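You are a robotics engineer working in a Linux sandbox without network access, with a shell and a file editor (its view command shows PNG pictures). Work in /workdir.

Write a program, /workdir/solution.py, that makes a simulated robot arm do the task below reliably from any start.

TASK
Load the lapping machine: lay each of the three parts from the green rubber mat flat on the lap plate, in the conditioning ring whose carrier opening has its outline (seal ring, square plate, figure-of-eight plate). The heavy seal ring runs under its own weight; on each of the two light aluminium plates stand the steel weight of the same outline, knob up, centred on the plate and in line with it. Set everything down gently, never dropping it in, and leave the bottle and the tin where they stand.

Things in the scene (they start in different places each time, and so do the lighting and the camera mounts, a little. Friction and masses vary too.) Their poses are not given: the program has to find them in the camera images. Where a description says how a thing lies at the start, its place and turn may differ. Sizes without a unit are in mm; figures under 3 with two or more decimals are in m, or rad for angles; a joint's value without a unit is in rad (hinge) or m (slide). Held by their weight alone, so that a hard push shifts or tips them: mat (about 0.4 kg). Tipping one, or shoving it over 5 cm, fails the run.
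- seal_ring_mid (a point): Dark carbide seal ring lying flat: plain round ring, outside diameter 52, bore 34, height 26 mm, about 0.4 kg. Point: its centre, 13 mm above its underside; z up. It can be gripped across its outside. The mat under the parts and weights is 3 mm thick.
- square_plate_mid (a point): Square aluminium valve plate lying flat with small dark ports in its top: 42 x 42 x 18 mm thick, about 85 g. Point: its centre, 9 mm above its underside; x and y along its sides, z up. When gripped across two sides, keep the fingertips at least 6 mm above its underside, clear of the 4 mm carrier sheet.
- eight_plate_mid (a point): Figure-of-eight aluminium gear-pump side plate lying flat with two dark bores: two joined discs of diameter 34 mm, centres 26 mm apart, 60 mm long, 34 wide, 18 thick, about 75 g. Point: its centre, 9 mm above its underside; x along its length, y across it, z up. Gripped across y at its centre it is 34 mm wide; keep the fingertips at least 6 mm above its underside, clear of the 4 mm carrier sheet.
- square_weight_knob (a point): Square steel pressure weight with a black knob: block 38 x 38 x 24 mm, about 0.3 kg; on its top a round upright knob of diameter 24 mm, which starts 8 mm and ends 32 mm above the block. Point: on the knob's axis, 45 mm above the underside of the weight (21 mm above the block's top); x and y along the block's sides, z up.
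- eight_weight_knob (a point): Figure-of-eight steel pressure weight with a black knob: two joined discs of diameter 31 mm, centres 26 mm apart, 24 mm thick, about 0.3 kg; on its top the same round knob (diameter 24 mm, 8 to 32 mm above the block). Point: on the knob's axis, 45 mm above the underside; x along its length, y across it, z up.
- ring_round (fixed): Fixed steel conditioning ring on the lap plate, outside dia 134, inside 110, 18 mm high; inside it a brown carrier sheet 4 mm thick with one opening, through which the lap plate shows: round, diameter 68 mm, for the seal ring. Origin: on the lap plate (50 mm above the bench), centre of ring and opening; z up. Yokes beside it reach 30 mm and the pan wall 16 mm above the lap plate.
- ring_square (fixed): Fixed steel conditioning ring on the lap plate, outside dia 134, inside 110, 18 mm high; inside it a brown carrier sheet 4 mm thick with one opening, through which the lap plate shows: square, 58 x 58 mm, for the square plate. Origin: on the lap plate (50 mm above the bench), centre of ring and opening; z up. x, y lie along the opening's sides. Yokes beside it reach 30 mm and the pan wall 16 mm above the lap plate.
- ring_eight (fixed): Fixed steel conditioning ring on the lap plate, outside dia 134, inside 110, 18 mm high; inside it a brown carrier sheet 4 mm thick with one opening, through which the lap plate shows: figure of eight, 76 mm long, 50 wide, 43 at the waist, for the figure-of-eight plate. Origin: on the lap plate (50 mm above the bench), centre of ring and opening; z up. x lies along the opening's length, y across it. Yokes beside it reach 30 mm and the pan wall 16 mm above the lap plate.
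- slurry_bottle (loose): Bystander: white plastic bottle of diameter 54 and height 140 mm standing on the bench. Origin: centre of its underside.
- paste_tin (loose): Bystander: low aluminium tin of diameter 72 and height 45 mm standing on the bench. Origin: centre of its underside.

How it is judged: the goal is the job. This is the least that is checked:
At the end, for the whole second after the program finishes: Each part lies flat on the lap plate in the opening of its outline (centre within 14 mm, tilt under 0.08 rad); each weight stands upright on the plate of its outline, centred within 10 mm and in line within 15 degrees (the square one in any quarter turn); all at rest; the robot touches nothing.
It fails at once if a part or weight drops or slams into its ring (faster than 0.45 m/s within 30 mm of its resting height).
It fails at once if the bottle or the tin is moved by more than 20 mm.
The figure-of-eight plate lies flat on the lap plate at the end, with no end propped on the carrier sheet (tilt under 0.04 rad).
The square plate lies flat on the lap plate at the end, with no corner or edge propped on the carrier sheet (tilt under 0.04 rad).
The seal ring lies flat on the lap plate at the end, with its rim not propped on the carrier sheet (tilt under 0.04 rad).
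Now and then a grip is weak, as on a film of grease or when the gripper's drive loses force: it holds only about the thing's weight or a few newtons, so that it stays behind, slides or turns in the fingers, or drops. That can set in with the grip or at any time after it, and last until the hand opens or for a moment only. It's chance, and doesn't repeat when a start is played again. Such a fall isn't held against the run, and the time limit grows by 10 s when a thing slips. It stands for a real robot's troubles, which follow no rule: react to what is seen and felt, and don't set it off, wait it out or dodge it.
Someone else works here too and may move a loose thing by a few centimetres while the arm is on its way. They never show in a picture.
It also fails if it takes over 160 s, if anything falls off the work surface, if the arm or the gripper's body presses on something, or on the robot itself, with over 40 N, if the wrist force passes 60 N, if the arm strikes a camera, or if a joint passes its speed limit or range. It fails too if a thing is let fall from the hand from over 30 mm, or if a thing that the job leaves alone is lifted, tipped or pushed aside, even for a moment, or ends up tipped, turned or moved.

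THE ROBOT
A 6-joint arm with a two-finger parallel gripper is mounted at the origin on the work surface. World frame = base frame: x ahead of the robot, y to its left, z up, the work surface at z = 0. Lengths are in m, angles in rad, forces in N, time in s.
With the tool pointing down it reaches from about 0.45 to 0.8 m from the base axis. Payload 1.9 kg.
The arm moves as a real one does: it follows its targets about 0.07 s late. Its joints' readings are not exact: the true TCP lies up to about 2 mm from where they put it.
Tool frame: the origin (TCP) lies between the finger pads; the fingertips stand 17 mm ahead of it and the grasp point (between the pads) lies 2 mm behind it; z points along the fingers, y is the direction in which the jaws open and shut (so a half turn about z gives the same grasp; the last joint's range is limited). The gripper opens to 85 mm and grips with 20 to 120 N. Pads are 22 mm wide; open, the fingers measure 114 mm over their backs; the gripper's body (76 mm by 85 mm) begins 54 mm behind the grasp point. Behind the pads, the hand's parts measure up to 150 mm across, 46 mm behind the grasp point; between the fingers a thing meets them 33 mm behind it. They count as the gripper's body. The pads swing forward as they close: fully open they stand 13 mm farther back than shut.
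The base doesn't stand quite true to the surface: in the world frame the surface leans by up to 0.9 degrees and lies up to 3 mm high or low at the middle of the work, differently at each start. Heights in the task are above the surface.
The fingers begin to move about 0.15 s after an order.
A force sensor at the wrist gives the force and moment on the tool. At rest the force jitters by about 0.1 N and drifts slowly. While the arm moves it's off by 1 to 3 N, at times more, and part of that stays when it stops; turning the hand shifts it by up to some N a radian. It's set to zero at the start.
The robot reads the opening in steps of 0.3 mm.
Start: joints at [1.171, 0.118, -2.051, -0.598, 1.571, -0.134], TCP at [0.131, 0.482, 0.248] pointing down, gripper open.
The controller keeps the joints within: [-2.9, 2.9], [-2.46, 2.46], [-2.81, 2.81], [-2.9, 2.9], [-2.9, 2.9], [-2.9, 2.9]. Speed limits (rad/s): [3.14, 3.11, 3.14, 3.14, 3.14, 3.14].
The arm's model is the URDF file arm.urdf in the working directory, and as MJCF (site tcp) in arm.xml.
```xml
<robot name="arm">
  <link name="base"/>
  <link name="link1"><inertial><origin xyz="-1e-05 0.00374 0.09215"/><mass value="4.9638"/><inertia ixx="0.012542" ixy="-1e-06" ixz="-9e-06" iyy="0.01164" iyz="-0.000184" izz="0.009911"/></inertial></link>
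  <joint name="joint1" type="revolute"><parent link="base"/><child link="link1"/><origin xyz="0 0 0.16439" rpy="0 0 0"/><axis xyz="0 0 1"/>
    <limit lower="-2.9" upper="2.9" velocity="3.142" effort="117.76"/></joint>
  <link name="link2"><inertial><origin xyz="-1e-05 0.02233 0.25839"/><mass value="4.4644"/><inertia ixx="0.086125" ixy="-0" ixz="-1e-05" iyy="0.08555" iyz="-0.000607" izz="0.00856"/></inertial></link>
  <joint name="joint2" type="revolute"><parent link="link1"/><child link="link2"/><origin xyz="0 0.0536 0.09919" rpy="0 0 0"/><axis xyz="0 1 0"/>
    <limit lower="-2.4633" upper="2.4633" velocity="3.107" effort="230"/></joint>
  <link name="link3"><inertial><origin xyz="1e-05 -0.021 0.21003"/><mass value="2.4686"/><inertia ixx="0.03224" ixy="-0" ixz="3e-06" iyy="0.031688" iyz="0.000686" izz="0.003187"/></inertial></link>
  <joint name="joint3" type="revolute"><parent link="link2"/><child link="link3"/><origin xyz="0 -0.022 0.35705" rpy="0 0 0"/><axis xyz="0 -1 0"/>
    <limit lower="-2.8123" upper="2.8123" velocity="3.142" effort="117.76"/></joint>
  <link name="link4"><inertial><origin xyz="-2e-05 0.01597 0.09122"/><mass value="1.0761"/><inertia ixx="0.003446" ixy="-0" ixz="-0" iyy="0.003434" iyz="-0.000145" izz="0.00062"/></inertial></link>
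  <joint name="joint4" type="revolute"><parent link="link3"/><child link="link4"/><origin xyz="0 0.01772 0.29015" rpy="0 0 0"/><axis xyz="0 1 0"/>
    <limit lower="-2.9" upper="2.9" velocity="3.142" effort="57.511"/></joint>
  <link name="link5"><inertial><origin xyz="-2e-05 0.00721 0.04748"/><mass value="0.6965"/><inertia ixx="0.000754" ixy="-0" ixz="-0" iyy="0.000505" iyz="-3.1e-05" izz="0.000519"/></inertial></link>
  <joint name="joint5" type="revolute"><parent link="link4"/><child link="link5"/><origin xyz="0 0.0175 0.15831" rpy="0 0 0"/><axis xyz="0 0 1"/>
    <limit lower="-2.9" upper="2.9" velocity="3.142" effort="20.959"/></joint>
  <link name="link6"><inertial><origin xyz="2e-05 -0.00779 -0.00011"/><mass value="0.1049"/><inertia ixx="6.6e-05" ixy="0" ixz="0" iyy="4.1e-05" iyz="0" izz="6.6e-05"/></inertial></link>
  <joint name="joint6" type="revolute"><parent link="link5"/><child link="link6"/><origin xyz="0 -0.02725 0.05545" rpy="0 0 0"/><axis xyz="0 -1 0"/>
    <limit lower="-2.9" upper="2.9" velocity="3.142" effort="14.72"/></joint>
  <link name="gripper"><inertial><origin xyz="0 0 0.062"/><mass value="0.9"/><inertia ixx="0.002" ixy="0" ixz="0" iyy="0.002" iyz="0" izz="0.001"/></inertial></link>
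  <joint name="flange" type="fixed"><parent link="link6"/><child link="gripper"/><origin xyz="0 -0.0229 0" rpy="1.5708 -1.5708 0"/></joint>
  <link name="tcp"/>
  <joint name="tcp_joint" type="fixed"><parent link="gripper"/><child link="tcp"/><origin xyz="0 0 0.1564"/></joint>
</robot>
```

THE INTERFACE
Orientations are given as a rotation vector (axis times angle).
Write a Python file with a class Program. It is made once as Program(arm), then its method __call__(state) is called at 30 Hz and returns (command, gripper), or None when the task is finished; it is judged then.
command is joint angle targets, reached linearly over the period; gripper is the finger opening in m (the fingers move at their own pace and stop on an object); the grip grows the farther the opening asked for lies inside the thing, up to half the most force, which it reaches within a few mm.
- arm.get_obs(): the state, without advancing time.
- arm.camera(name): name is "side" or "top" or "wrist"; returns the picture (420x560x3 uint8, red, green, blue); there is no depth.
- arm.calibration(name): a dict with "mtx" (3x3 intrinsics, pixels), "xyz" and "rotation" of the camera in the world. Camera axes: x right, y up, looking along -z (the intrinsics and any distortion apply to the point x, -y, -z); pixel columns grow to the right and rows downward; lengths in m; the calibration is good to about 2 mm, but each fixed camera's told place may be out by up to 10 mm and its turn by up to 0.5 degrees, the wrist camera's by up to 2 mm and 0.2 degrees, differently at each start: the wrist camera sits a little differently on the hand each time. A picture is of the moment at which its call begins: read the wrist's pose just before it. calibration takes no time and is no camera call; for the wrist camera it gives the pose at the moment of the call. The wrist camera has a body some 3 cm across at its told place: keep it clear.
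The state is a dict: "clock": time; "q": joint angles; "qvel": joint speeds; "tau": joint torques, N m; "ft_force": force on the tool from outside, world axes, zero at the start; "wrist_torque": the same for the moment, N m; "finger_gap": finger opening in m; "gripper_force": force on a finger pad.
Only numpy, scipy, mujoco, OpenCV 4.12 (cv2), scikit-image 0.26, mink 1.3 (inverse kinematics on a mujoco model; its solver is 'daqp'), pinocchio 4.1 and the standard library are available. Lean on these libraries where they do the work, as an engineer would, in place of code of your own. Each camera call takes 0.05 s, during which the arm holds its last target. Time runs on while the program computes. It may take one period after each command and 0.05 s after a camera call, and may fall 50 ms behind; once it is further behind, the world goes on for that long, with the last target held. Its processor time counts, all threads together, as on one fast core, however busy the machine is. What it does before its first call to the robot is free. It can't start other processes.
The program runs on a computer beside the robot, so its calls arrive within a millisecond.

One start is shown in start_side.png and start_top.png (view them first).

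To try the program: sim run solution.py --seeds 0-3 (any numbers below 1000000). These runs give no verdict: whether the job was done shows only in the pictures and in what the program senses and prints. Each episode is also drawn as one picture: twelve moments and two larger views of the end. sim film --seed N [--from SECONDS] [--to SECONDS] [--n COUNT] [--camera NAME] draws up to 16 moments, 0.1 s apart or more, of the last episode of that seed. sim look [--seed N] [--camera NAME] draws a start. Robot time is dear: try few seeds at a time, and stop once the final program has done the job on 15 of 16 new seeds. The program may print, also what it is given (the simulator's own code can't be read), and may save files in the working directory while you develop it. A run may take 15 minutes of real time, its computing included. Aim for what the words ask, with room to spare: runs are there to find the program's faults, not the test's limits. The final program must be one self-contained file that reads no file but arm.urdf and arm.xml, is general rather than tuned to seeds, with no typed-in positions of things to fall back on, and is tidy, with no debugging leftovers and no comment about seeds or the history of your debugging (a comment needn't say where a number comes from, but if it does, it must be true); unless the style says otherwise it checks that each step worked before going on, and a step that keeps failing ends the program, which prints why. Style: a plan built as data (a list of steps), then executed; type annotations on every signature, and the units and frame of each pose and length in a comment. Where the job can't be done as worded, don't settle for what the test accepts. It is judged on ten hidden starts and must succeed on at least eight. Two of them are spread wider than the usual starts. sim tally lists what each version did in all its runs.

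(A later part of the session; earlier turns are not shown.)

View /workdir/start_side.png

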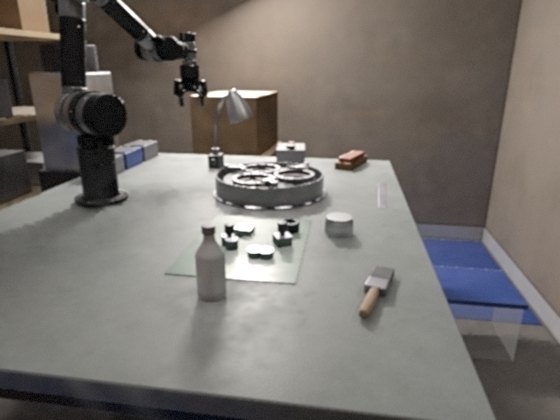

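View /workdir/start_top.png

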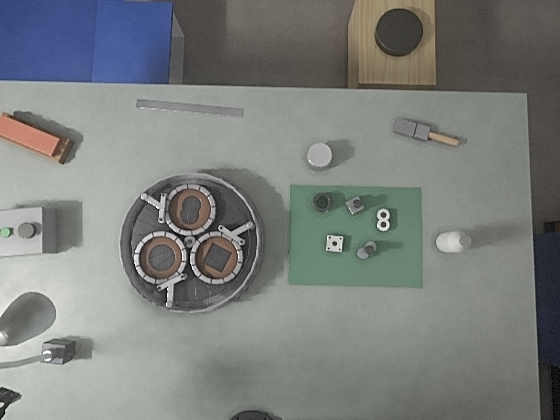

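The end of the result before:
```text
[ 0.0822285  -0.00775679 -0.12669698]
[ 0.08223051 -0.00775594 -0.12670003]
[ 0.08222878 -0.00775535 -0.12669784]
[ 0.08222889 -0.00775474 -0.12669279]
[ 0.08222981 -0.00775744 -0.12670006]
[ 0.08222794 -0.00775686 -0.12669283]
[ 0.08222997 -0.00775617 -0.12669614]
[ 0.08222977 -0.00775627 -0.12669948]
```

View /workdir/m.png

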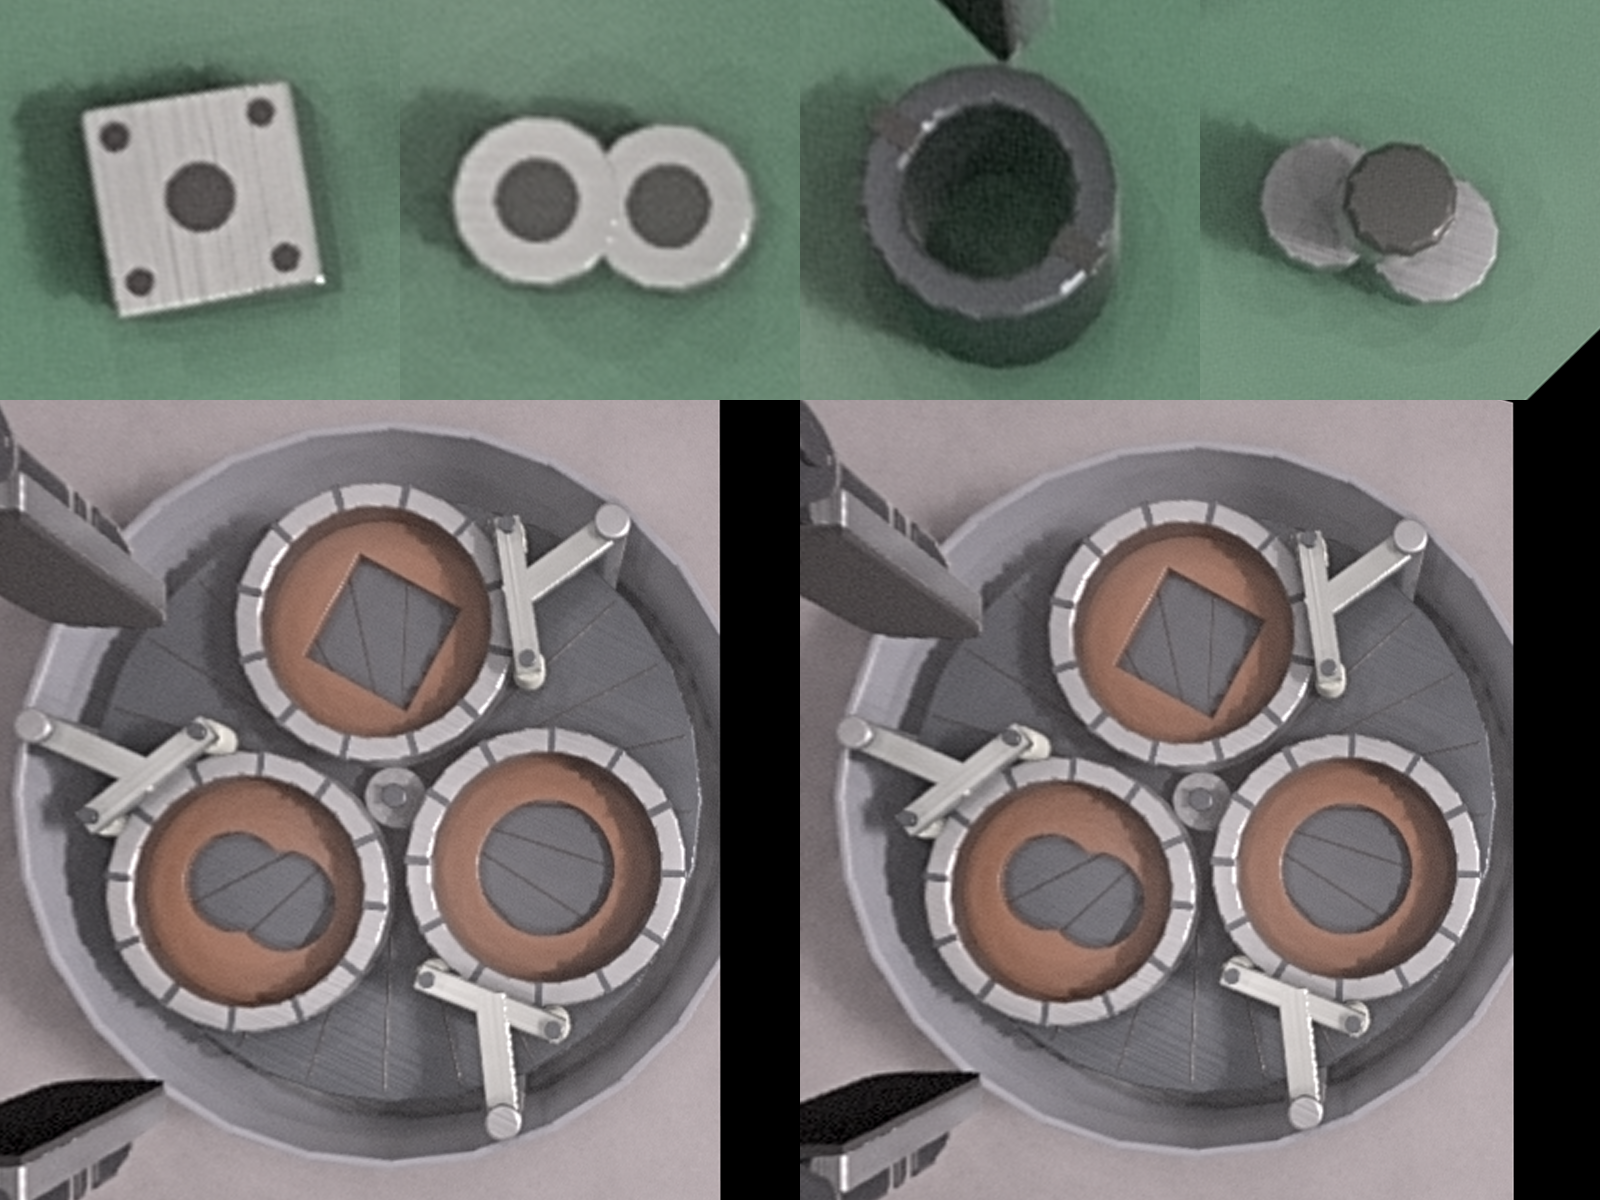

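```bash
cd /workdir; python3 -c "import mujoco;print(mujoco.__version__);print(mujoco.mj_multiRay.__doc__)"
cat > part1.py <<'E'
"""Load a lapping machine: three parts into their rings, two weights onto their plates.

Lengths are in m, angles in rad, forces in N and times in s. A pose is a 4x4 matrix that takes
a thing's own frame (origin at the centre of its underside, z up) or the tool frame into the
world frame, unless its comment names another frame.
"""
from __future__ import annotations

import itertools
from collections.abc import Generator, Iterable, Sequence
from dataclasses import dataclass
from functools import cache, cached_property
from typing import Any

import cv2
import mink
import mujoco
import numpy as np
from scipy.optimize import least_squares
from scipy.spatial.transform import Rotation

cv2.setNumThreads(1)

Array = np.ndarray
MM = 1e-3


# ---------------------------------------------------------------- poses

def make_pose(position: Sequence[float] = (0, 0, 0), turn: Sequence[float] = (0, 0, 0)) -> Array:
    """Pose from a position (m) and a rotation vector (rad), both in the parent frame."""
    pose = np.eye(4)
    pose[:3, :3] = cv2.Rodrigues(np.asarray(turn, float))[0]
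    pose[:3, 3] = position
    return pose


def spin(angle: float) -> Array:
    """Turn by `angle` (rad) about the local z axis."""
    return make_pose(turn=(0, 0, angle))


def raised(pose: Array, height: float) -> Array:
    """`pose` moved up the world z axis by `height` (m)."""
    return make_pose((0, 0, height)) @ pose


def transform(pose: Array, points: Array) -> Array:
    """Points (m) from the pose's own frame into its parent frame."""
    return points @ pose[:3, :3].T + pose[:3, 3]


def wrap(angle: float, period: float = 2 * np.pi) -> float:
    """`angle` (rad) brought within half a period of zero."""
    return (angle + period / 2) % period - period / 2


def yaw_of(pose: Array) -> float:
    """Heading (rad) of the pose's x axis about its parent's z axis."""
    return float(np.arctan2(pose[1, 0], pose[0, 0]))


def tilt_of(pose: Array) -> float:
    """Angle (rad) between the pose's z axis and its parent's."""
    return float(np.arccos(np.clip(pose[2, 2], -1, 1)))


# ---------------------------------------------------------------- shapes

LOBE = 13 * MM  # from the centre of a figure of eight to either disc's centre, along its x


def outline(kind: str, width: float) -> tuple[Array, Array]:
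    """Points (m) about 3 mm apart on a centred outline in the xy plane, and outward normals."""
    if kind == "square":
        along = np.linspace(-1, 1, round(width / (3 * MM)) + 1)[1:-1]
        side = np.c_[np.ones_like(along), along, 0 * along] * width / 2
        turns = [spin(k * np.pi / 2) for k in range(4)]
        return (np.vstack([transform(turn, side) for turn in turns]),
                np.vstack([np.tile(turn[:3, 0], (len(side), 1)) for turn in turns]))
    angles = np.linspace(0, 2 * np.pi, int(np.clip(width / MM, 8, 56)), endpoint=False)
    normals = np.c_[np.cos(angles), np.sin(angles), 0 * angles]
    points = normals * width / 2
    if kind == "round":
        return points, normals
    outer = points[:, 0] + LOBE > 1.5 * MM
    lobe = points[outer] + (LOBE, 0, 0)
    return np.vstack([lobe, -lobe]), np.vstack([normals[outer], -normals[outer]])


@dataclass(frozen=True)
class Prism:
    """Upright solid about the z axis of a thing's frame; lengths in m."""
    kind: str  # "round", "square" or "eight"
    width: float
    low: float
    high: float
    bore: float = 0.0

    @property
    def axes(self) -> tuple[float, ...]:
        """x (m, own frame) of the axis of each of its discs."""
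        return {"round": (0.0,), "eight": (-LOBE, LOBE), "square": ()}[self.kind]

    def mjcf(self) -> str:
        radius, middle, half = self.width / 2, (self.low + self.high) / 2, (self.high - self.low) / 2
        if self.kind == "square":
            return f'<geom type="box" size="{radius} {radius} {half}" pos="0 0 {middle}"/>'
        if self.bore:
            wall = (self.width - self.bore) / 4
            return (f'<replicate count="24" euler="0 0 15"><geom type="box" size="{wall} '
                    f'{0.13 * radius} {half}" pos="{radius - wall} 0 {middle}"/></replicate>')
        return "".join(f'<geom type="cylinder" size="{radius} {half}" pos="{x} 0 {middle}"/>'
                       for x in self.axes)


@dataclass(frozen=True)
class Mark:
    """Outline seen from above only; width and centre in m, in the thing's frame."""
    kind: str
    width: float
    centre: tuple[float, float, float]


@dataclass(frozen=True)
class Shape:
    """What a thing looks like and how it is gripped; lengths in m, in its own frame."""
    name: str
    prisms: tuple[Prism, ...]
    marks: tuple[Mark, ...] = ()
    symmetry: int = 0  # turns about z that leave it the same; 0 if any does
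    grip_width: float = 0.0
    tip_height: float = 0.0  # of the fingertips above its underside when gripped

    @property
    def height(self) -> float:
        return max(prism.high for prism in self.prisms)

    @property
    def period(self) -> float:
        """Smallest turn (rad) about z that counts as the same pose."""
        return 2 * np.pi / (self.symmetry or 12)

    def mjcf(self) -> str:
        return "".join(prism.mjcf() for prism in self.prisms)

    @cached_property
    def hull(self) -> Array:
        """Points (m, own frame) on the rims of all its solids."""
        return np.vstack([outline(p.kind, p.width)[0] + (0, 0, z)
                          for p in self.prisms for z in (p.low, p.high)])

    @cached_property
    def solid(self) -> tuple[mujoco.MjModel, mujoco.MjData]:
        model = mujoco.MjModel.from_xml_string(
            f"<mujoco><worldbody>{self.mjcf()}</worldbody></mujoco>")
        data = mujoco.MjData(model)
        mujoco.mj_forward(model, data)
        return model, data

    def edges(self, eye: Array, pixel: float) -> tuple[Array, Array]:
        """Points (m) and tangents of the edges that show from `eye` (m), all in its own frame.

        A wall's far rim and flanks are left out when it looks under eight pixels high, since they
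        would be mistaken for its near rim; `pixel` is a pixel's size (m) at the thing.
        """
        up = np.array([0.0, 0.0, 1.0])
        lines = []
        for mark in self.marks:
            if eye[2] > mark.centre[2] + 0.2 * np.linalg.norm(eye):
                points, normals = cached_outline(mark.kind, mark.width)
                lines.append((points + mark.centre, np.cross(up, normals)))
        for prism in self.prisms:
            near, far = (prism.high, prism.low) if eye[2] > prism.low else (prism.low, prism.high)
            points, normals = cached_outline(prism.kind, prism.width)
            lines.append((points + near * up, np.cross(up, normals)))
            if prism.bore:
                inner, across = cached_outline("round", prism.bore)
                lines.append((inner + near * up, np.cross(up, across)))
            sight = (eye - points) / np.linalg.norm(eye - points, axis=1)[:, None]
            deep = np.sum(sight * normals, axis=1) * abs(far - near) > 8 * pixel
            if not deep.any():
                continue
            lines.append((points[deep] + far * up, np.cross(up, normals[deep])))
            flank = np.cross(up, eye) / np.hypot(*eye[:2]) * prism.width / 2
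            feet = [sign * flank + (x, 0, 0) for x in prism.axes for sign in (-1, 1)] or [
                np.array([x, y, 0]) * prism.width / 2 for x in (-1, 1) for y in (-1, 1)]
            heights = np.arange(prism.low + 2 * MM, prism.high - MM, 4 * MM)[:, None] * up
            lines += [(foot + heights, np.tile(up, (len(heights), 1))) for foot in feet]
        points, tangents = (np.vstack(column) for column in zip(*lines))
        ranges = np.linalg.norm(points - eye, axis=1)
        hits, geoms = np.empty(len(points)), np.empty(len(points), np.int32)
        mujoco.mj_multiRay(*self.solid, eye, ((points - eye) / ranges[:, None]).ravel(), None, 1,
                           -1, geoms, hits, None, len(points), 10.0)
        seen = (hits < 0) | (hits > ranges - 2.5 * MM)
        return points[seen], tangents[seen]


cached_outline = cache(outline)

KNOB = Prism("round", 24 * MM, 32 * MM, 56 * MM)
SEAL = Shape("seal ring", (Prism("round", 52 * MM, 0, 26 * MM, bore=34 * MM),),
             grip_width=52 * MM, tip_height=8 * MM)
SQUARE_PLATE = Shape(
    "square plate", (Prism("square", 42 * MM, 0, 18 * MM),),
    (Mark("round", 14 * MM, (0, 0, 18 * MM)),
     *(Mark("round", 6 * MM, (x * MM, y * MM, 18 * MM)) for x in (-15, 15) for y in (-15, 15))),
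    symmetry=4, grip_width=42 * MM, tip_height=8.5 * MM)
EIGHT_PLATE = Shape(
    "figure-of-eight plate", (Prism("eight", 34 * MM, 0, 18 * MM),),
    tuple(Mark("round", 17 * MM, (x, 0, 18 * MM)) for x in (-LOBE, LOBE)),
    symmetry=2, grip_width=34 * MM, tip_height=8.5 * MM)
SQUARE_WEIGHT = Shape("square weight", (Prism("square", 38 * MM, 0, 24 * MM), KNOB),
                      symmetry=4, grip_width=24 * MM, tip_height=29 * MM)
EIGHT_WEIGHT = Shape("figure-of-eight weight", (Prism("eight", 31 * MM, 0, 24 * MM), KNOB),
                     symmetry=2, grip_width=24 * MM, tip_height=29 * MM)
LOOSE = (SQUARE_PLATE, EIGHT_PLATE, SEAL, SQUARE_WEIGHT, EIGHT_WEIGHT)

RING_WALL = Prism("round", 134 * MM, 0, 18 * MM, bore=110 * MM)
ROUND_RING, SQUARE_RING, EIGHT_RING = RINGS = tuple(
    Shape(f"{kind} ring", (RING_WALL,), (Mark(kind, width * MM, (0, 0, 2 * MM)),), symmetry)
    for kind, width, symmetry in (("round", 68, 0), ("square", 58, 4), ("eight", 50, 2)))

BOTTLE = Shape("bottle", (Prism("round", 54 * MM, 0, 95 * MM),
                          Prism("round", 24 * MM, 124 * MM, 140 * MM)))
TIN = Shape("tin", (Prism("round", 72 * MM, 0, 45 * MM),))


# ---------------------------------------------------------------- vision

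FAINT_EDGE = 4.0  # grey levels per pixel at which an edge counts for half


def edge_field(image: Array) -> Array:
    """Per pixel (cos, sin) of twice the colour gradient's direction, fading out on faint edges."""
    dx = cv2.Sobel(image, cv2.CV_32F, 1, 0, scale=1 / 8)
    dy = cv2.Sobel(image, cv2.CV_32F, 0, 1, scale=1 / 8)
    xx, yy, xy = (cv2.transform(product, np.full((1, 3), 1 / 3))
                  for product in (dx * dx, dy * dy, dx * dy))
    return np.dstack([xx - yy, 2 * xy]) / (xx + yy + FAINT_EDGE ** 2)[..., None]


def sample(image: Array, pixels: Array) -> Array:
    """Interpolated values at a 2-D array of (column, row) positions."""
    return cv2.remap(image, pixels.astype(np.float32), None, cv2.INTER_LINEAR,
                     borderMode=cv2.BORDER_REPLICATE)


class View:
    """One picture and the camera that took it."""

    def __init__(self, picture: Array, calibration: dict[str, Array]) -> None:
        camera = make_pose(calibration["xyz"], calibration["rotation"]) @ np.diag([1, -1, -1, 1])
        self.eye = camera[:3, 3]  # m, world frame
        self.focal = calibration["mtx"][0, 0]
        self.matrix = calibration["mtx"] @ np.linalg.inv(camera)[:3]
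        self.picture = picture
        # The square root evens out the contrast of dark things and bright ones.
        self.image = cv2.GaussianBlur(16 * np.sqrt(picture.astype(np.float32) + 8), (0, 0), 0.9)
        self.usable = np.zeros(picture.shape[:2], np.uint8)
        self.usable[3:-3, 3:-3] = 1

    @cached_property
    def field(self) -> Array:
        return edge_field(self.image)

    def project(self, points: Array) -> Array:
        """Pixels (column, row) of points (m, world frame)."""
        image = points @ self.matrix[:, :3].T + self.matrix[:, 3]
        return image[:, :2] / image[:, 2:]

    def on_level(self, pixels: Array, z: float) -> Array:
        """Points (m, world frame) at height `z` that the pixels look at."""
        rays = np.c_[pixels, np.ones(len(pixels))] @ np.linalg.inv(self.matrix[:, :3]).T
        return self.eye + rays * (z - self.eye[2]) / rays[:, 2:]

    def blank(self, corners: Array) -> None:
        """Ignore the pixels covered by the convex solid with these corners (m, world frame)."""
        cv2.fillConvexPoly(self.usable, cv2.convexHull(self.project(corners).astype(np.int32)), 0)

    def edges(self, shape: Shape, pose: Array) -> tuple[Array, Array]:
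        """The shape's edges (m, own frame) that face this camera when it stands at `pose`."""
        eye = transform(np.linalg.inv(pose), self.eye)
        return shape.edges(eye, np.linalg.norm(eye) / self.focal)

    def trace(self, shape: Shape, pose: Array) -> tuple[Array, Array, Array]:
        """Edge points (m, own frame) in plain sight, their pixels and their normals there."""
        points, tangents = self.edges(shape, pose)
        pixels = self.project(transform(pose, points))
        along = self.project(transform(pose, points + MM * tangents)) - pixels
        normals = along[:, ::-1] * (1, -1) / np.linalg.norm(along, axis=1)[:, None]
        seen = sample(self.usable, pixels[None])[0] > 0
        return points[seen], pixels[seen], normals[seen]

    def level_field(self, corner: Array, size: Array, step: float, z: float) -> Array:
        """Edge field on a grid at height `z` that starts at `corner` (m, world xy)."""
        grid = np.array([[step, 0, corner[0]], [0, step, corner[1]], [0, 0, z], [0, 0, 1]])
        image, usable = (cv2.warpPerspective(source, self.matrix @ grid, tuple(size),
                                             flags=cv2.WARP_INVERSE_MAP | cv2.INTER_LINEAR)
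                         for source in (self.image, self.usable))
        return np.moveaxis(edge_field(image) * usable[..., None], 2, 0).copy()


@dataclass(frozen=True)
class Match:
    pose: Array
    score: float  # 1 if every modelled edge shows clearly, about 0 by chance


def search(view: View, shape: Shape, guesses: Sequence[Array], reach: Sequence[float],
           count: int = 3, step: float = 1.5 * MM) -> list[Array]:
    """The `count` likeliest poses got by sliding the guesses up to `reach` (m, world x and y).

    The guesses differ in orientation and height, and stand at about one place.
    """
    centre = guesses[0][:2, 3]
    half = np.ceil(np.asarray(reach) / step).astype(int)
    border = int((np.linalg.norm(shape.hull, axis=1).max() + 8 * MM) / step)
    columns, rows = 2 * half + 1
    fields: dict[float, Array] = {}
    best = np.full((rows, columns), -1.0, np.float32)
    which = np.zeros((rows, columns), int)
    for index, guess in enumerate(guesses):
        points, tangents = view.edges(shape, guess)
        starts, ends = transform(guess, points), transform(guess, points + MM * tangents)
        levels = np.round(starts[:, 2] / (4 * MM)) * 4 * MM
        starts, ends = (view.eye + (p - view.eye) * ((levels - view.eye[2]) / (p[:, 2] - view.eye[2]))[:, None]
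                        for p in (starts, ends))
        doubled = 2 * np.arctan2(*(ends - starts)[:, 1::-1].T) + np.pi
        cells = np.clip(np.round((starts[:, :2] - centre) / step).astype(int) + border, 0, 2 * border)
        total = np.zeros((rows, columns), np.float32)
        for level, (x, y), angle in zip(levels, cells, doubled):
            if level not in fields:
                fields[level] = view.level_field(centre - (half + border) * step,
                                                 2 * (half + border) + 1, step, level)
            for plane, weight in zip(fields[level], (np.cos(angle), np.sin(angle))):
                cv2.scaleAdd(plane[y:y + rows, x:x + columns], weight / len(cells), total, total)
        which[total > best] = index
        best = np.maximum(best, total)
    poses = []
    for _ in range(count):
        x, y = cv2.minMaxLoc(best)[3]
        poses.append(make_pose((*(((x, y) - half) * step), 0)) @ guesses[which[y, x]])
        cv2.circle(best, (x, y), 4, -1.0, cv2.FILLED)
    return poses


# How far (m along and rad about the world axes) a fit may readily move a pose.
RESTING = np.array([0.02, 0.02, 1e-6, 1e-6, 1e-6, 0.3])
LEVEL = np.array([0.02, 0.02, 0.02, 1e-6, 1e-6, 0.3])
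FREE = np.array([0.02, 0.02, 0.02, 0.3, 0.3, 0.3])


def nudged(pose: Array, change: Array) -> Array:
    """`pose` shifted by change[:3] (m) and turned on the spot by change[3:] (rad), world axes."""
    moved = make_pose(turn=change[3:]) @ pose
    moved[:3, 3] = pose[:3, 3] + change[:3]
    return moved


def nearest_edges(view: View, pixels: Array, normals: Array, radius: float) -> tuple[Array, Array]:
    """Where an edge lies within `radius` pixels along each normal, and how clearly (0 to 1)."""
    offsets = np.arange(-radius - 1, radius + 1.1, 0.5)
    profiles = sample(view.image, pixels[:, None] + offsets[:, None] * normals[:, None])
    slopes = np.sqrt(np.mean((profiles[:, 2:] - profiles[:, :-2]) ** 2, axis=2))
    before, here, after = slopes[:, :-2], slopes[:, 1:-1], slopes[:, 2:]
    merit = np.sqrt(here) * ((here >= before) & (here >= after)) * np.exp(-(offsets[2:-2] / radius) ** 2)
    pick = np.arange(len(pixels)), merit.argmax(axis=1)
    fraction = (after - before)[pick] / np.maximum((4 * here - 2 * before - 2 * after)[pick], 1e-3)
    found = pixels + (offsets[2:-2][pick[1]] + 0.5 * np.clip(fraction, -1, 1))[:, None] * normals
    return found, (merit[pick] > 0) * here[pick] ** 2 / (here[pick] ** 2 + FAINT_EDGE ** 2)


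def fit(views: Sequence[View], shape: Shape, guess: Array, freedom: Array,
        radii: Sequence[float] = (5, 3, 2)) -> Match:
    """Pull the shape's edges onto those in the pictures, looking `radii` pixels around in turn."""
    pose, change, score = guess, np.zeros(6), 0.0
    for radius in radii:
        pairs = []
        for view in views:
            points, pixels, normals = view.trace(shape, pose)
            if len(points) >= 20:
                pairs.append((view, points, normals, *nearest_edges(view, pixels, normals, radius)))
        if not pairs:
            return Match(guess, 0.0)

        def misfit(scaled: Array) -> Array:
            trial = nudged(guess, scaled * freedom)
            return np.concatenate([scaled] + [
                clarity * np.sum((view.project(transform(trial, points)) - found) * normals, axis=1)
                for view, points, normals, found, clarity in pairs])

        change = least_squares(misfit, change, loss="cauchy", f_scale=radius / 4, diff_step=None,
                               max_nfev=5).x
        pose = nudged(guess, change * freedom)
    support = []
    for view, points, normals, _, _ in pairs:
        pixels = view.project(transform(pose, points))
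        found, clarity = nearest_edges(view, pixels, normals, 2)
        field = sample(view.field, found[None])[0]
        aligned = field[:, 0] * (normals[:, 0] ** 2 - normals[:, 1] ** 2) + 2 * field[:, 1] * normals.prod(axis=1)
        support.append(aligned * (clarity > 0) * np.exp(-np.sum((found - pixels) ** 2, axis=1) / 3))
    return Match(pose, float(np.mean(np.concatenate(support))))


def turns_of(shape: Shape, pose: Array) -> list[Array]:
    """`pose` at every distinct heading of the shape, 7.5 degrees apart."""
    return [pose @ spin(angle) for angle in np.arange(48 // (shape.symmetry or 48)) * np.pi / 24]


def detect(views: Sequence[View], shape: Shape, guesses: Sequence[Array], reach: Sequence[float],
           freedom: Array = RESTING, count: int = 3, step: float = 1.5 * MM) -> Match:
    """Search the first view, and fit the likeliest poses to all of them."""
    radii = (5, 3, 2) if len(views) == 1 else (7, 5, 3, 2)
    return max((fit(views, shape, pose, freedom, radii)
                for pose in search(views[0], shape, guesses, reach, count, step)),
               key=lambda match: match.score)
E
cat > t1.py <<'E'
from part1 import *
import pickle,glob,time
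np.set_printoptions(precision=4,suppress=True)
def draw(v,items):
    im=cv2.resize(v.picture[...,::-1],None,fx=2,fy=2,interpolation=cv2.INTER_CUBIC)
    for s,p in items:
        for x in v.trace(s,p)[1]: cv2.circle(im,tuple(np.round(x*2+.5).astype(int)),1,(0,0,255),-1)
    return im
if __name__=='__main__':
  for k,f in enumerate(sorted(glob.glob('d/log*'))):
    L=pickle.load(open(f,'rb'));V=[View(x[2],x[1]) for x in L];items=[]
    for s in RINGS+LOOSE+(BOTTLE,TIN):
        t=time.time()
        if s in RINGS: vs=V[2:5];c=V[2].on_level(np.array([[280,200]]),.05)[0];re=(.14,.14)
        elif s in LOOSE: vs=V[5:10];c=V[5].on_level(np.array([[280,180]]),.003)[0];re=(.16,.2)
        else: vs=V[:1];c=c*[1,1,0];re=(.3,.35)
        g=turns_of(s,make_pose(c))
        P=search(vs[0],s,g,re,3,step=.0015 if len(vs)>1 else .0025);t1=time.time()
        M=[fit(vs,s,p,LEVEL if len(vs)>1 else RESTING,(7,5,3,2)) for p in P];m=max(M,key=lambda m:m.score)
        print(f'{s.name:24s}',m.pose[:3,3],round(yaw_of(m.pose),3),[round(x.score,2) for x in M],f'{t1-t:.2f} {time.time()-t1:.2f}',[ (round(float(np.linalg.norm((q:=fit([v],s,m.pose,RESTING)).pose[:3,3]-m.pose[:3,3])*1e3),1),round(q.score,2)) for v in vs])
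        items.append((s,m.pose))
    cv2.imwrite(f'm{k}.png',np.vstack([np.hstack([draw(V[i],items) for i in r]) for r in ((0,3),(5,9))]))
E
OMP_NUM_THREADS=1 python3 t1.py
```

```text
3.10.0
mj_multiRay(m: mujoco._structs.MjModel, d: mujoco._structs.MjData, pnt: typing.Annotated[numpy.typing.NDArray[numpy.float64], "[3, 1]"], vec: typing.Annotated[numpy.typing.NDArray[numpy.float64], "[m, 1]"], geomgroup: typing.Annotated[numpy.typing.NDArray[numpy.uint8], "[6, 1]"] | None, flg_static: bool, bodyexclude: typing.SupportsInt | typing.SupportsIndex, geomid: typing.Annotated[numpy.typing.NDArray[numpy.int32], "[m, 1]", "flags.writeable"], dist: typing.Annotated[numpy.typing.NDArray[numpy.float64], "[m, 1]", "flags.writeable"], normal: typing.Annotated[numpy.typing.NDArray[numpy.float64], "[m, 1]", "flags.writeable"] | None, nray: typing.SupportsInt | typing.SupportsIndex, cutoff: typing.SupportsFloat | typing.SupportsIndex) -> None

Intersect multiple rays emanating from a single point, compute normals if given. Similar semantics to mj_ray, but vec, normal and dist are arrays. Geoms further than cutoff are ignored.

round ring               [0.5785 0.2186 0.0525] 0.002 [0.67, 0.44, 0.54] 0.08 0.24 [(0.3, 0.78), (0.1, 0.73), (1.3, 0.66)]
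square ring              [0.4971 0.1011 0.052 ] 0.496 [0.62, 0.5, 0.49] 0.08 0.15 [(0.7, 0.74), (0.4, 0.65), (1.9, 0.62)]
eight ring               [0.4369 0.2302 0.0534] 0.384 [0.68, 0.5, 0.47] 0.14 0.14 [(0.3, 0.77), (0.2, 0.73), (1.5, 0.7)]
square plate             [ 0.4944 -0.1747  0.0059] 1.404 [0.69, 0.21, 0.12] 0.06 0.30 [(0.4, 0.81), (0.2, 0.82), (0.9, 0.78), (2.1, 0.82), (1.4, 0.81)]
figure-of-eight plate    [ 0.55   -0.3529  0.0049] 0.044 [0.6, 0.28, 0.31] 0.10 0.16 [(0.2, 0.89), (0.6, 0.81), (0.1, 0.86), (1.5, 0.85), (1.6, 0.18)]
seal ring                [ 0.5507 -0.2585  0.0072] 0.006 [0.41, 0.23, 0.22] 0.01 0.16 [(0.3, 0.55), (0.4, 0.45), (0.2, 0.38), (1.4, 0.51), (1.0, 0.41)]
square weight            [ 0.4659 -0.3525  0.0054] 1.282 [0.42, 0.3, 0.23] 0.05 0.16 [(0.4, 0.64), (0.3, 0.5), (0.2, 0.58), (1.3, 0.56), (2.8, 0.31)]
figure-of-eight weight   [ 0.6076 -0.1661  0.0035] 0.325 [0.49, 0.3, 0.15] 0.09 0.16 [(0.4, 0.65), (0.3, 0.63), (1.0, 0.52), (2.2, 0.53), (1.4, 0.58)]
bottle                   [ 0.536  -0.2341 -0.    ] 0.007 [0.49, 0.25, 0.34] 0.06 0.11 [(0.0, 0.48)]
tin                      [ 0.7827 -0.1852 -0.    ] 0.1 [0.48, 0.47, 0.38] 0.01 0.07 [(0.1, 0.48)]
round ring               [0.5278 0.1368 0.049 ] -0.024 [0.64, 0.59, 0.47] 0.02 0.17 [(0.4, 0.73), (0.1, 0.56), (0.4, 0.63)]
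square ring              [0.5166 0.2791 0.0488] 0.098 [0.71, 0.48, 0.53] 0.08 0.15 [(0.3, 0.76), (0.5, 0.61), (0.2, 0.78)]
eight ring               [0.6457 0.2169 0.0512] 0.708 [0.81, 0.48, 0.49] 0.14 0.14 [(0.1, 0.84), (0.1, 0.83), (0.3, 0.78)]
square plate             [ 0.4822 -0.1204 -0.0004] 0.284 [0.74, 0.2, 0.23] 0.06 0.20 [(0.2, 0.82), (0.6, 0.82), (0.5, 0.74), (0.2, 0.73), (0.7, 0.78)]
figure-of-eight plate    [ 0.5776 -0.3045  0.0008] 2.463 [0.87, 0.45, 0.43] 0.10 0.17 [(0.3, 0.9), (0.3, 0.88), (0.5, 0.9), (0.0, 0.91), (0.4, 0.85)]
seal ring                [ 0.535  -0.2309  0.0008] 0.045 [0.57, 0.3, 0.34] 0.01 0.18 [(0.3, 0.56), (1.0, 0.45), (0.6, 0.66), (0.3, 0.63), (0.5, 0.51)]
square weight            [ 0.5336 -0.3655 -0.0009] 1.386 [0.55, 0.33, 0.19] 0.05 0.19 [(0.4, 0.74), (0.7, 0.55), (0.2, 0.75), (0.5, 0.74), (0.9, 0.23)]
figure-of-eight weight   [ 0.5703 -0.1547  0.0015] 1.033 [0.57, 0.37, 0.24] 0.09 0.17 [(0.2, 0.63), (0.6, 0.62), (0.5, 0.64), (0.6, 0.48), (0.7, 0.58)]
bottle                   [ 0.5696 -0.2965 -0.    ] 0.025 [0.39, 0.41, 0.36] 0.02 0.09 [(0.6, 0.44)]
tin                      [ 0.7561 -0.1249 -0.    ] 0.072 [0.48, 0.35, 0.21] 0.01 0.08 [(0.3, 0.49)]
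round ring               [0.5561 0.2282 0.057 ] -0.096 [0.56, 0.36, 0.35] 0.02 0.18 [(0.4, 0.67), (0.3, 0.51), (0.4, 0.51)]
square ring              [0.4974 0.0987 0.0532] 0.659 [0.6, 0.51, 0.46] 0.10 0.18 [(0.2, 0.72), (0.6, 0.63), (1.2, 0.56)]
eight ring               [0.6383 0.114  0.0518] 2.913 [0.69, 0.51, 0.4] 0.16 0.16 [(0.1, 0.83), (0.2, 0.8), (2.0, 0.73)]
square plate             [ 0.504  -0.2932  0.0015] 0.263 [0.73, 0.2, 0.21] 0.07 0.22 [(0.2, 0.84), (0.8, 0.79), (0.4, 0.83), (1.4, 0.84), (0.6, 0.79)]
figure-of-eight plate    [ 0.5705 -0.4033  0.001 ] 0.789 [0.62, 0.32, 0.39] 0.10 0.17 [(0.2, 0.88), (0.7, 0.83), (0.3, 0.84), (1.0, 0.88), (0.8, 0.1)]
seal ring                [ 0.5521 -0.192   0.0043] -0.064 [0.49, 0.31, 0.28] 0.01 0.17 [(0.2, 0.62), (0.7, 0.5), (1.3, 0.58), (0.9, 0.58), (0.3, 0.48)]
square weight            [ 0.4797 -0.1473  0.0033] 0.776 [0.51, 0.32, 0.32] 0.05 0.17 [(0.3, 0.64), (0.7, 0.53), (0.8, 0.48), (1.0, 0.54), (0.3, 0.49)]
figure-of-eight weight   [ 0.4654 -0.2313  0.0029] 0.097 [0.36, 0.53, 0.27] 0.09 0.16 [(0.8, 0.64), (0.6, 0.63), (0.8, 0.44), (1.1, 0.54), (0.2, 0.57)]
bottle                   [ 0.5559 -0.4946  0.    ] -0.0 [0.37, 0.36, 0.31] 0.02 0.09 [(0.2, 0.37)]
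tin                      [0.4881 0.0959 0.    ] -0.001 [0.32, 0.38, 0.35] 0.01 0.07 [(0.2, 0.38)]
round ring               [0.5808 0.2276 0.0599] 0.083 [0.64, 0.35, 0.46] 0.02 0.16 [(0.5, 0.75), (0.2, 0.61), (0.2, 0.63)]
square ring              [0.6549 0.1073 0.0555] 0.386 [0.71, 0.53, 0.45] 0.08 0.14 [(0.3, 0.82), (0.3, 0.78), (1.5, 0.72)]
eight ring               [0.5131 0.1024 0.057 ] 2.207 [0.63, 0.55, 0.49] 0.14 0.14 [(0.6, 0.71), (0.3, 0.61), (0.8, 0.59)]
square plate             [ 0.45   -0.2182  0.0075] 0.581 [0.63, 0.18, 0.21] 0.06 0.21 [(0.1, 0.81), (0.3, 0.69), (0.4, 0.5), (0.3, 0.73), (0.2, 0.52)]
figure-of-eight plate    [ 0.6065 -0.2832  0.0068] 2.277 [0.8, 0.46, 0.38] 0.10 0.16 [(0.1, 0.9), (0.5, 0.86), (0.4, 0.89), (0.6, 0.9), (0.4, 0.66)]
seal ring                [ 0.5299 -0.3196  0.006 ] 0.104 [0.49, 0.27, 0.32] 0.01 0.18 [(0.2, 0.6), (0.2, 0.59), (0.8, 0.6), (0.6, 0.49), (1.1, 0.51)]
square weight            [ 0.4476 -0.3363  0.0031] 0.999 [0.42, 0.25, 0.15] 0.06 0.18 [(0.3, 0.7), (0.6, 0.2), (0.3, 0.6), (1.0, 0.67), (4.1, 0.14)]
figure-of-eight weight   [ 0.6153 -0.1591  0.0077] 2.621 [0.56, 0.34, 0.19] 0.09 0.17 [(0.3, 0.72), (0.9, 0.61), (0.3, 0.56), (1.0, 0.58), (1.2, 0.56)]
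bottle                   [ 0.531 -0.303  0.   ] 0.199 [0.46, 0.39, 0.35] 0.02 0.09 [(0.1, 0.44)]
tin                      [ 0.7763 -0.2028 -0.    ] -0.188 [0.57, 0.46, 0.41] 0.01 0.07 [(0.4, 0.52)]
```

View /workdir/m2.png

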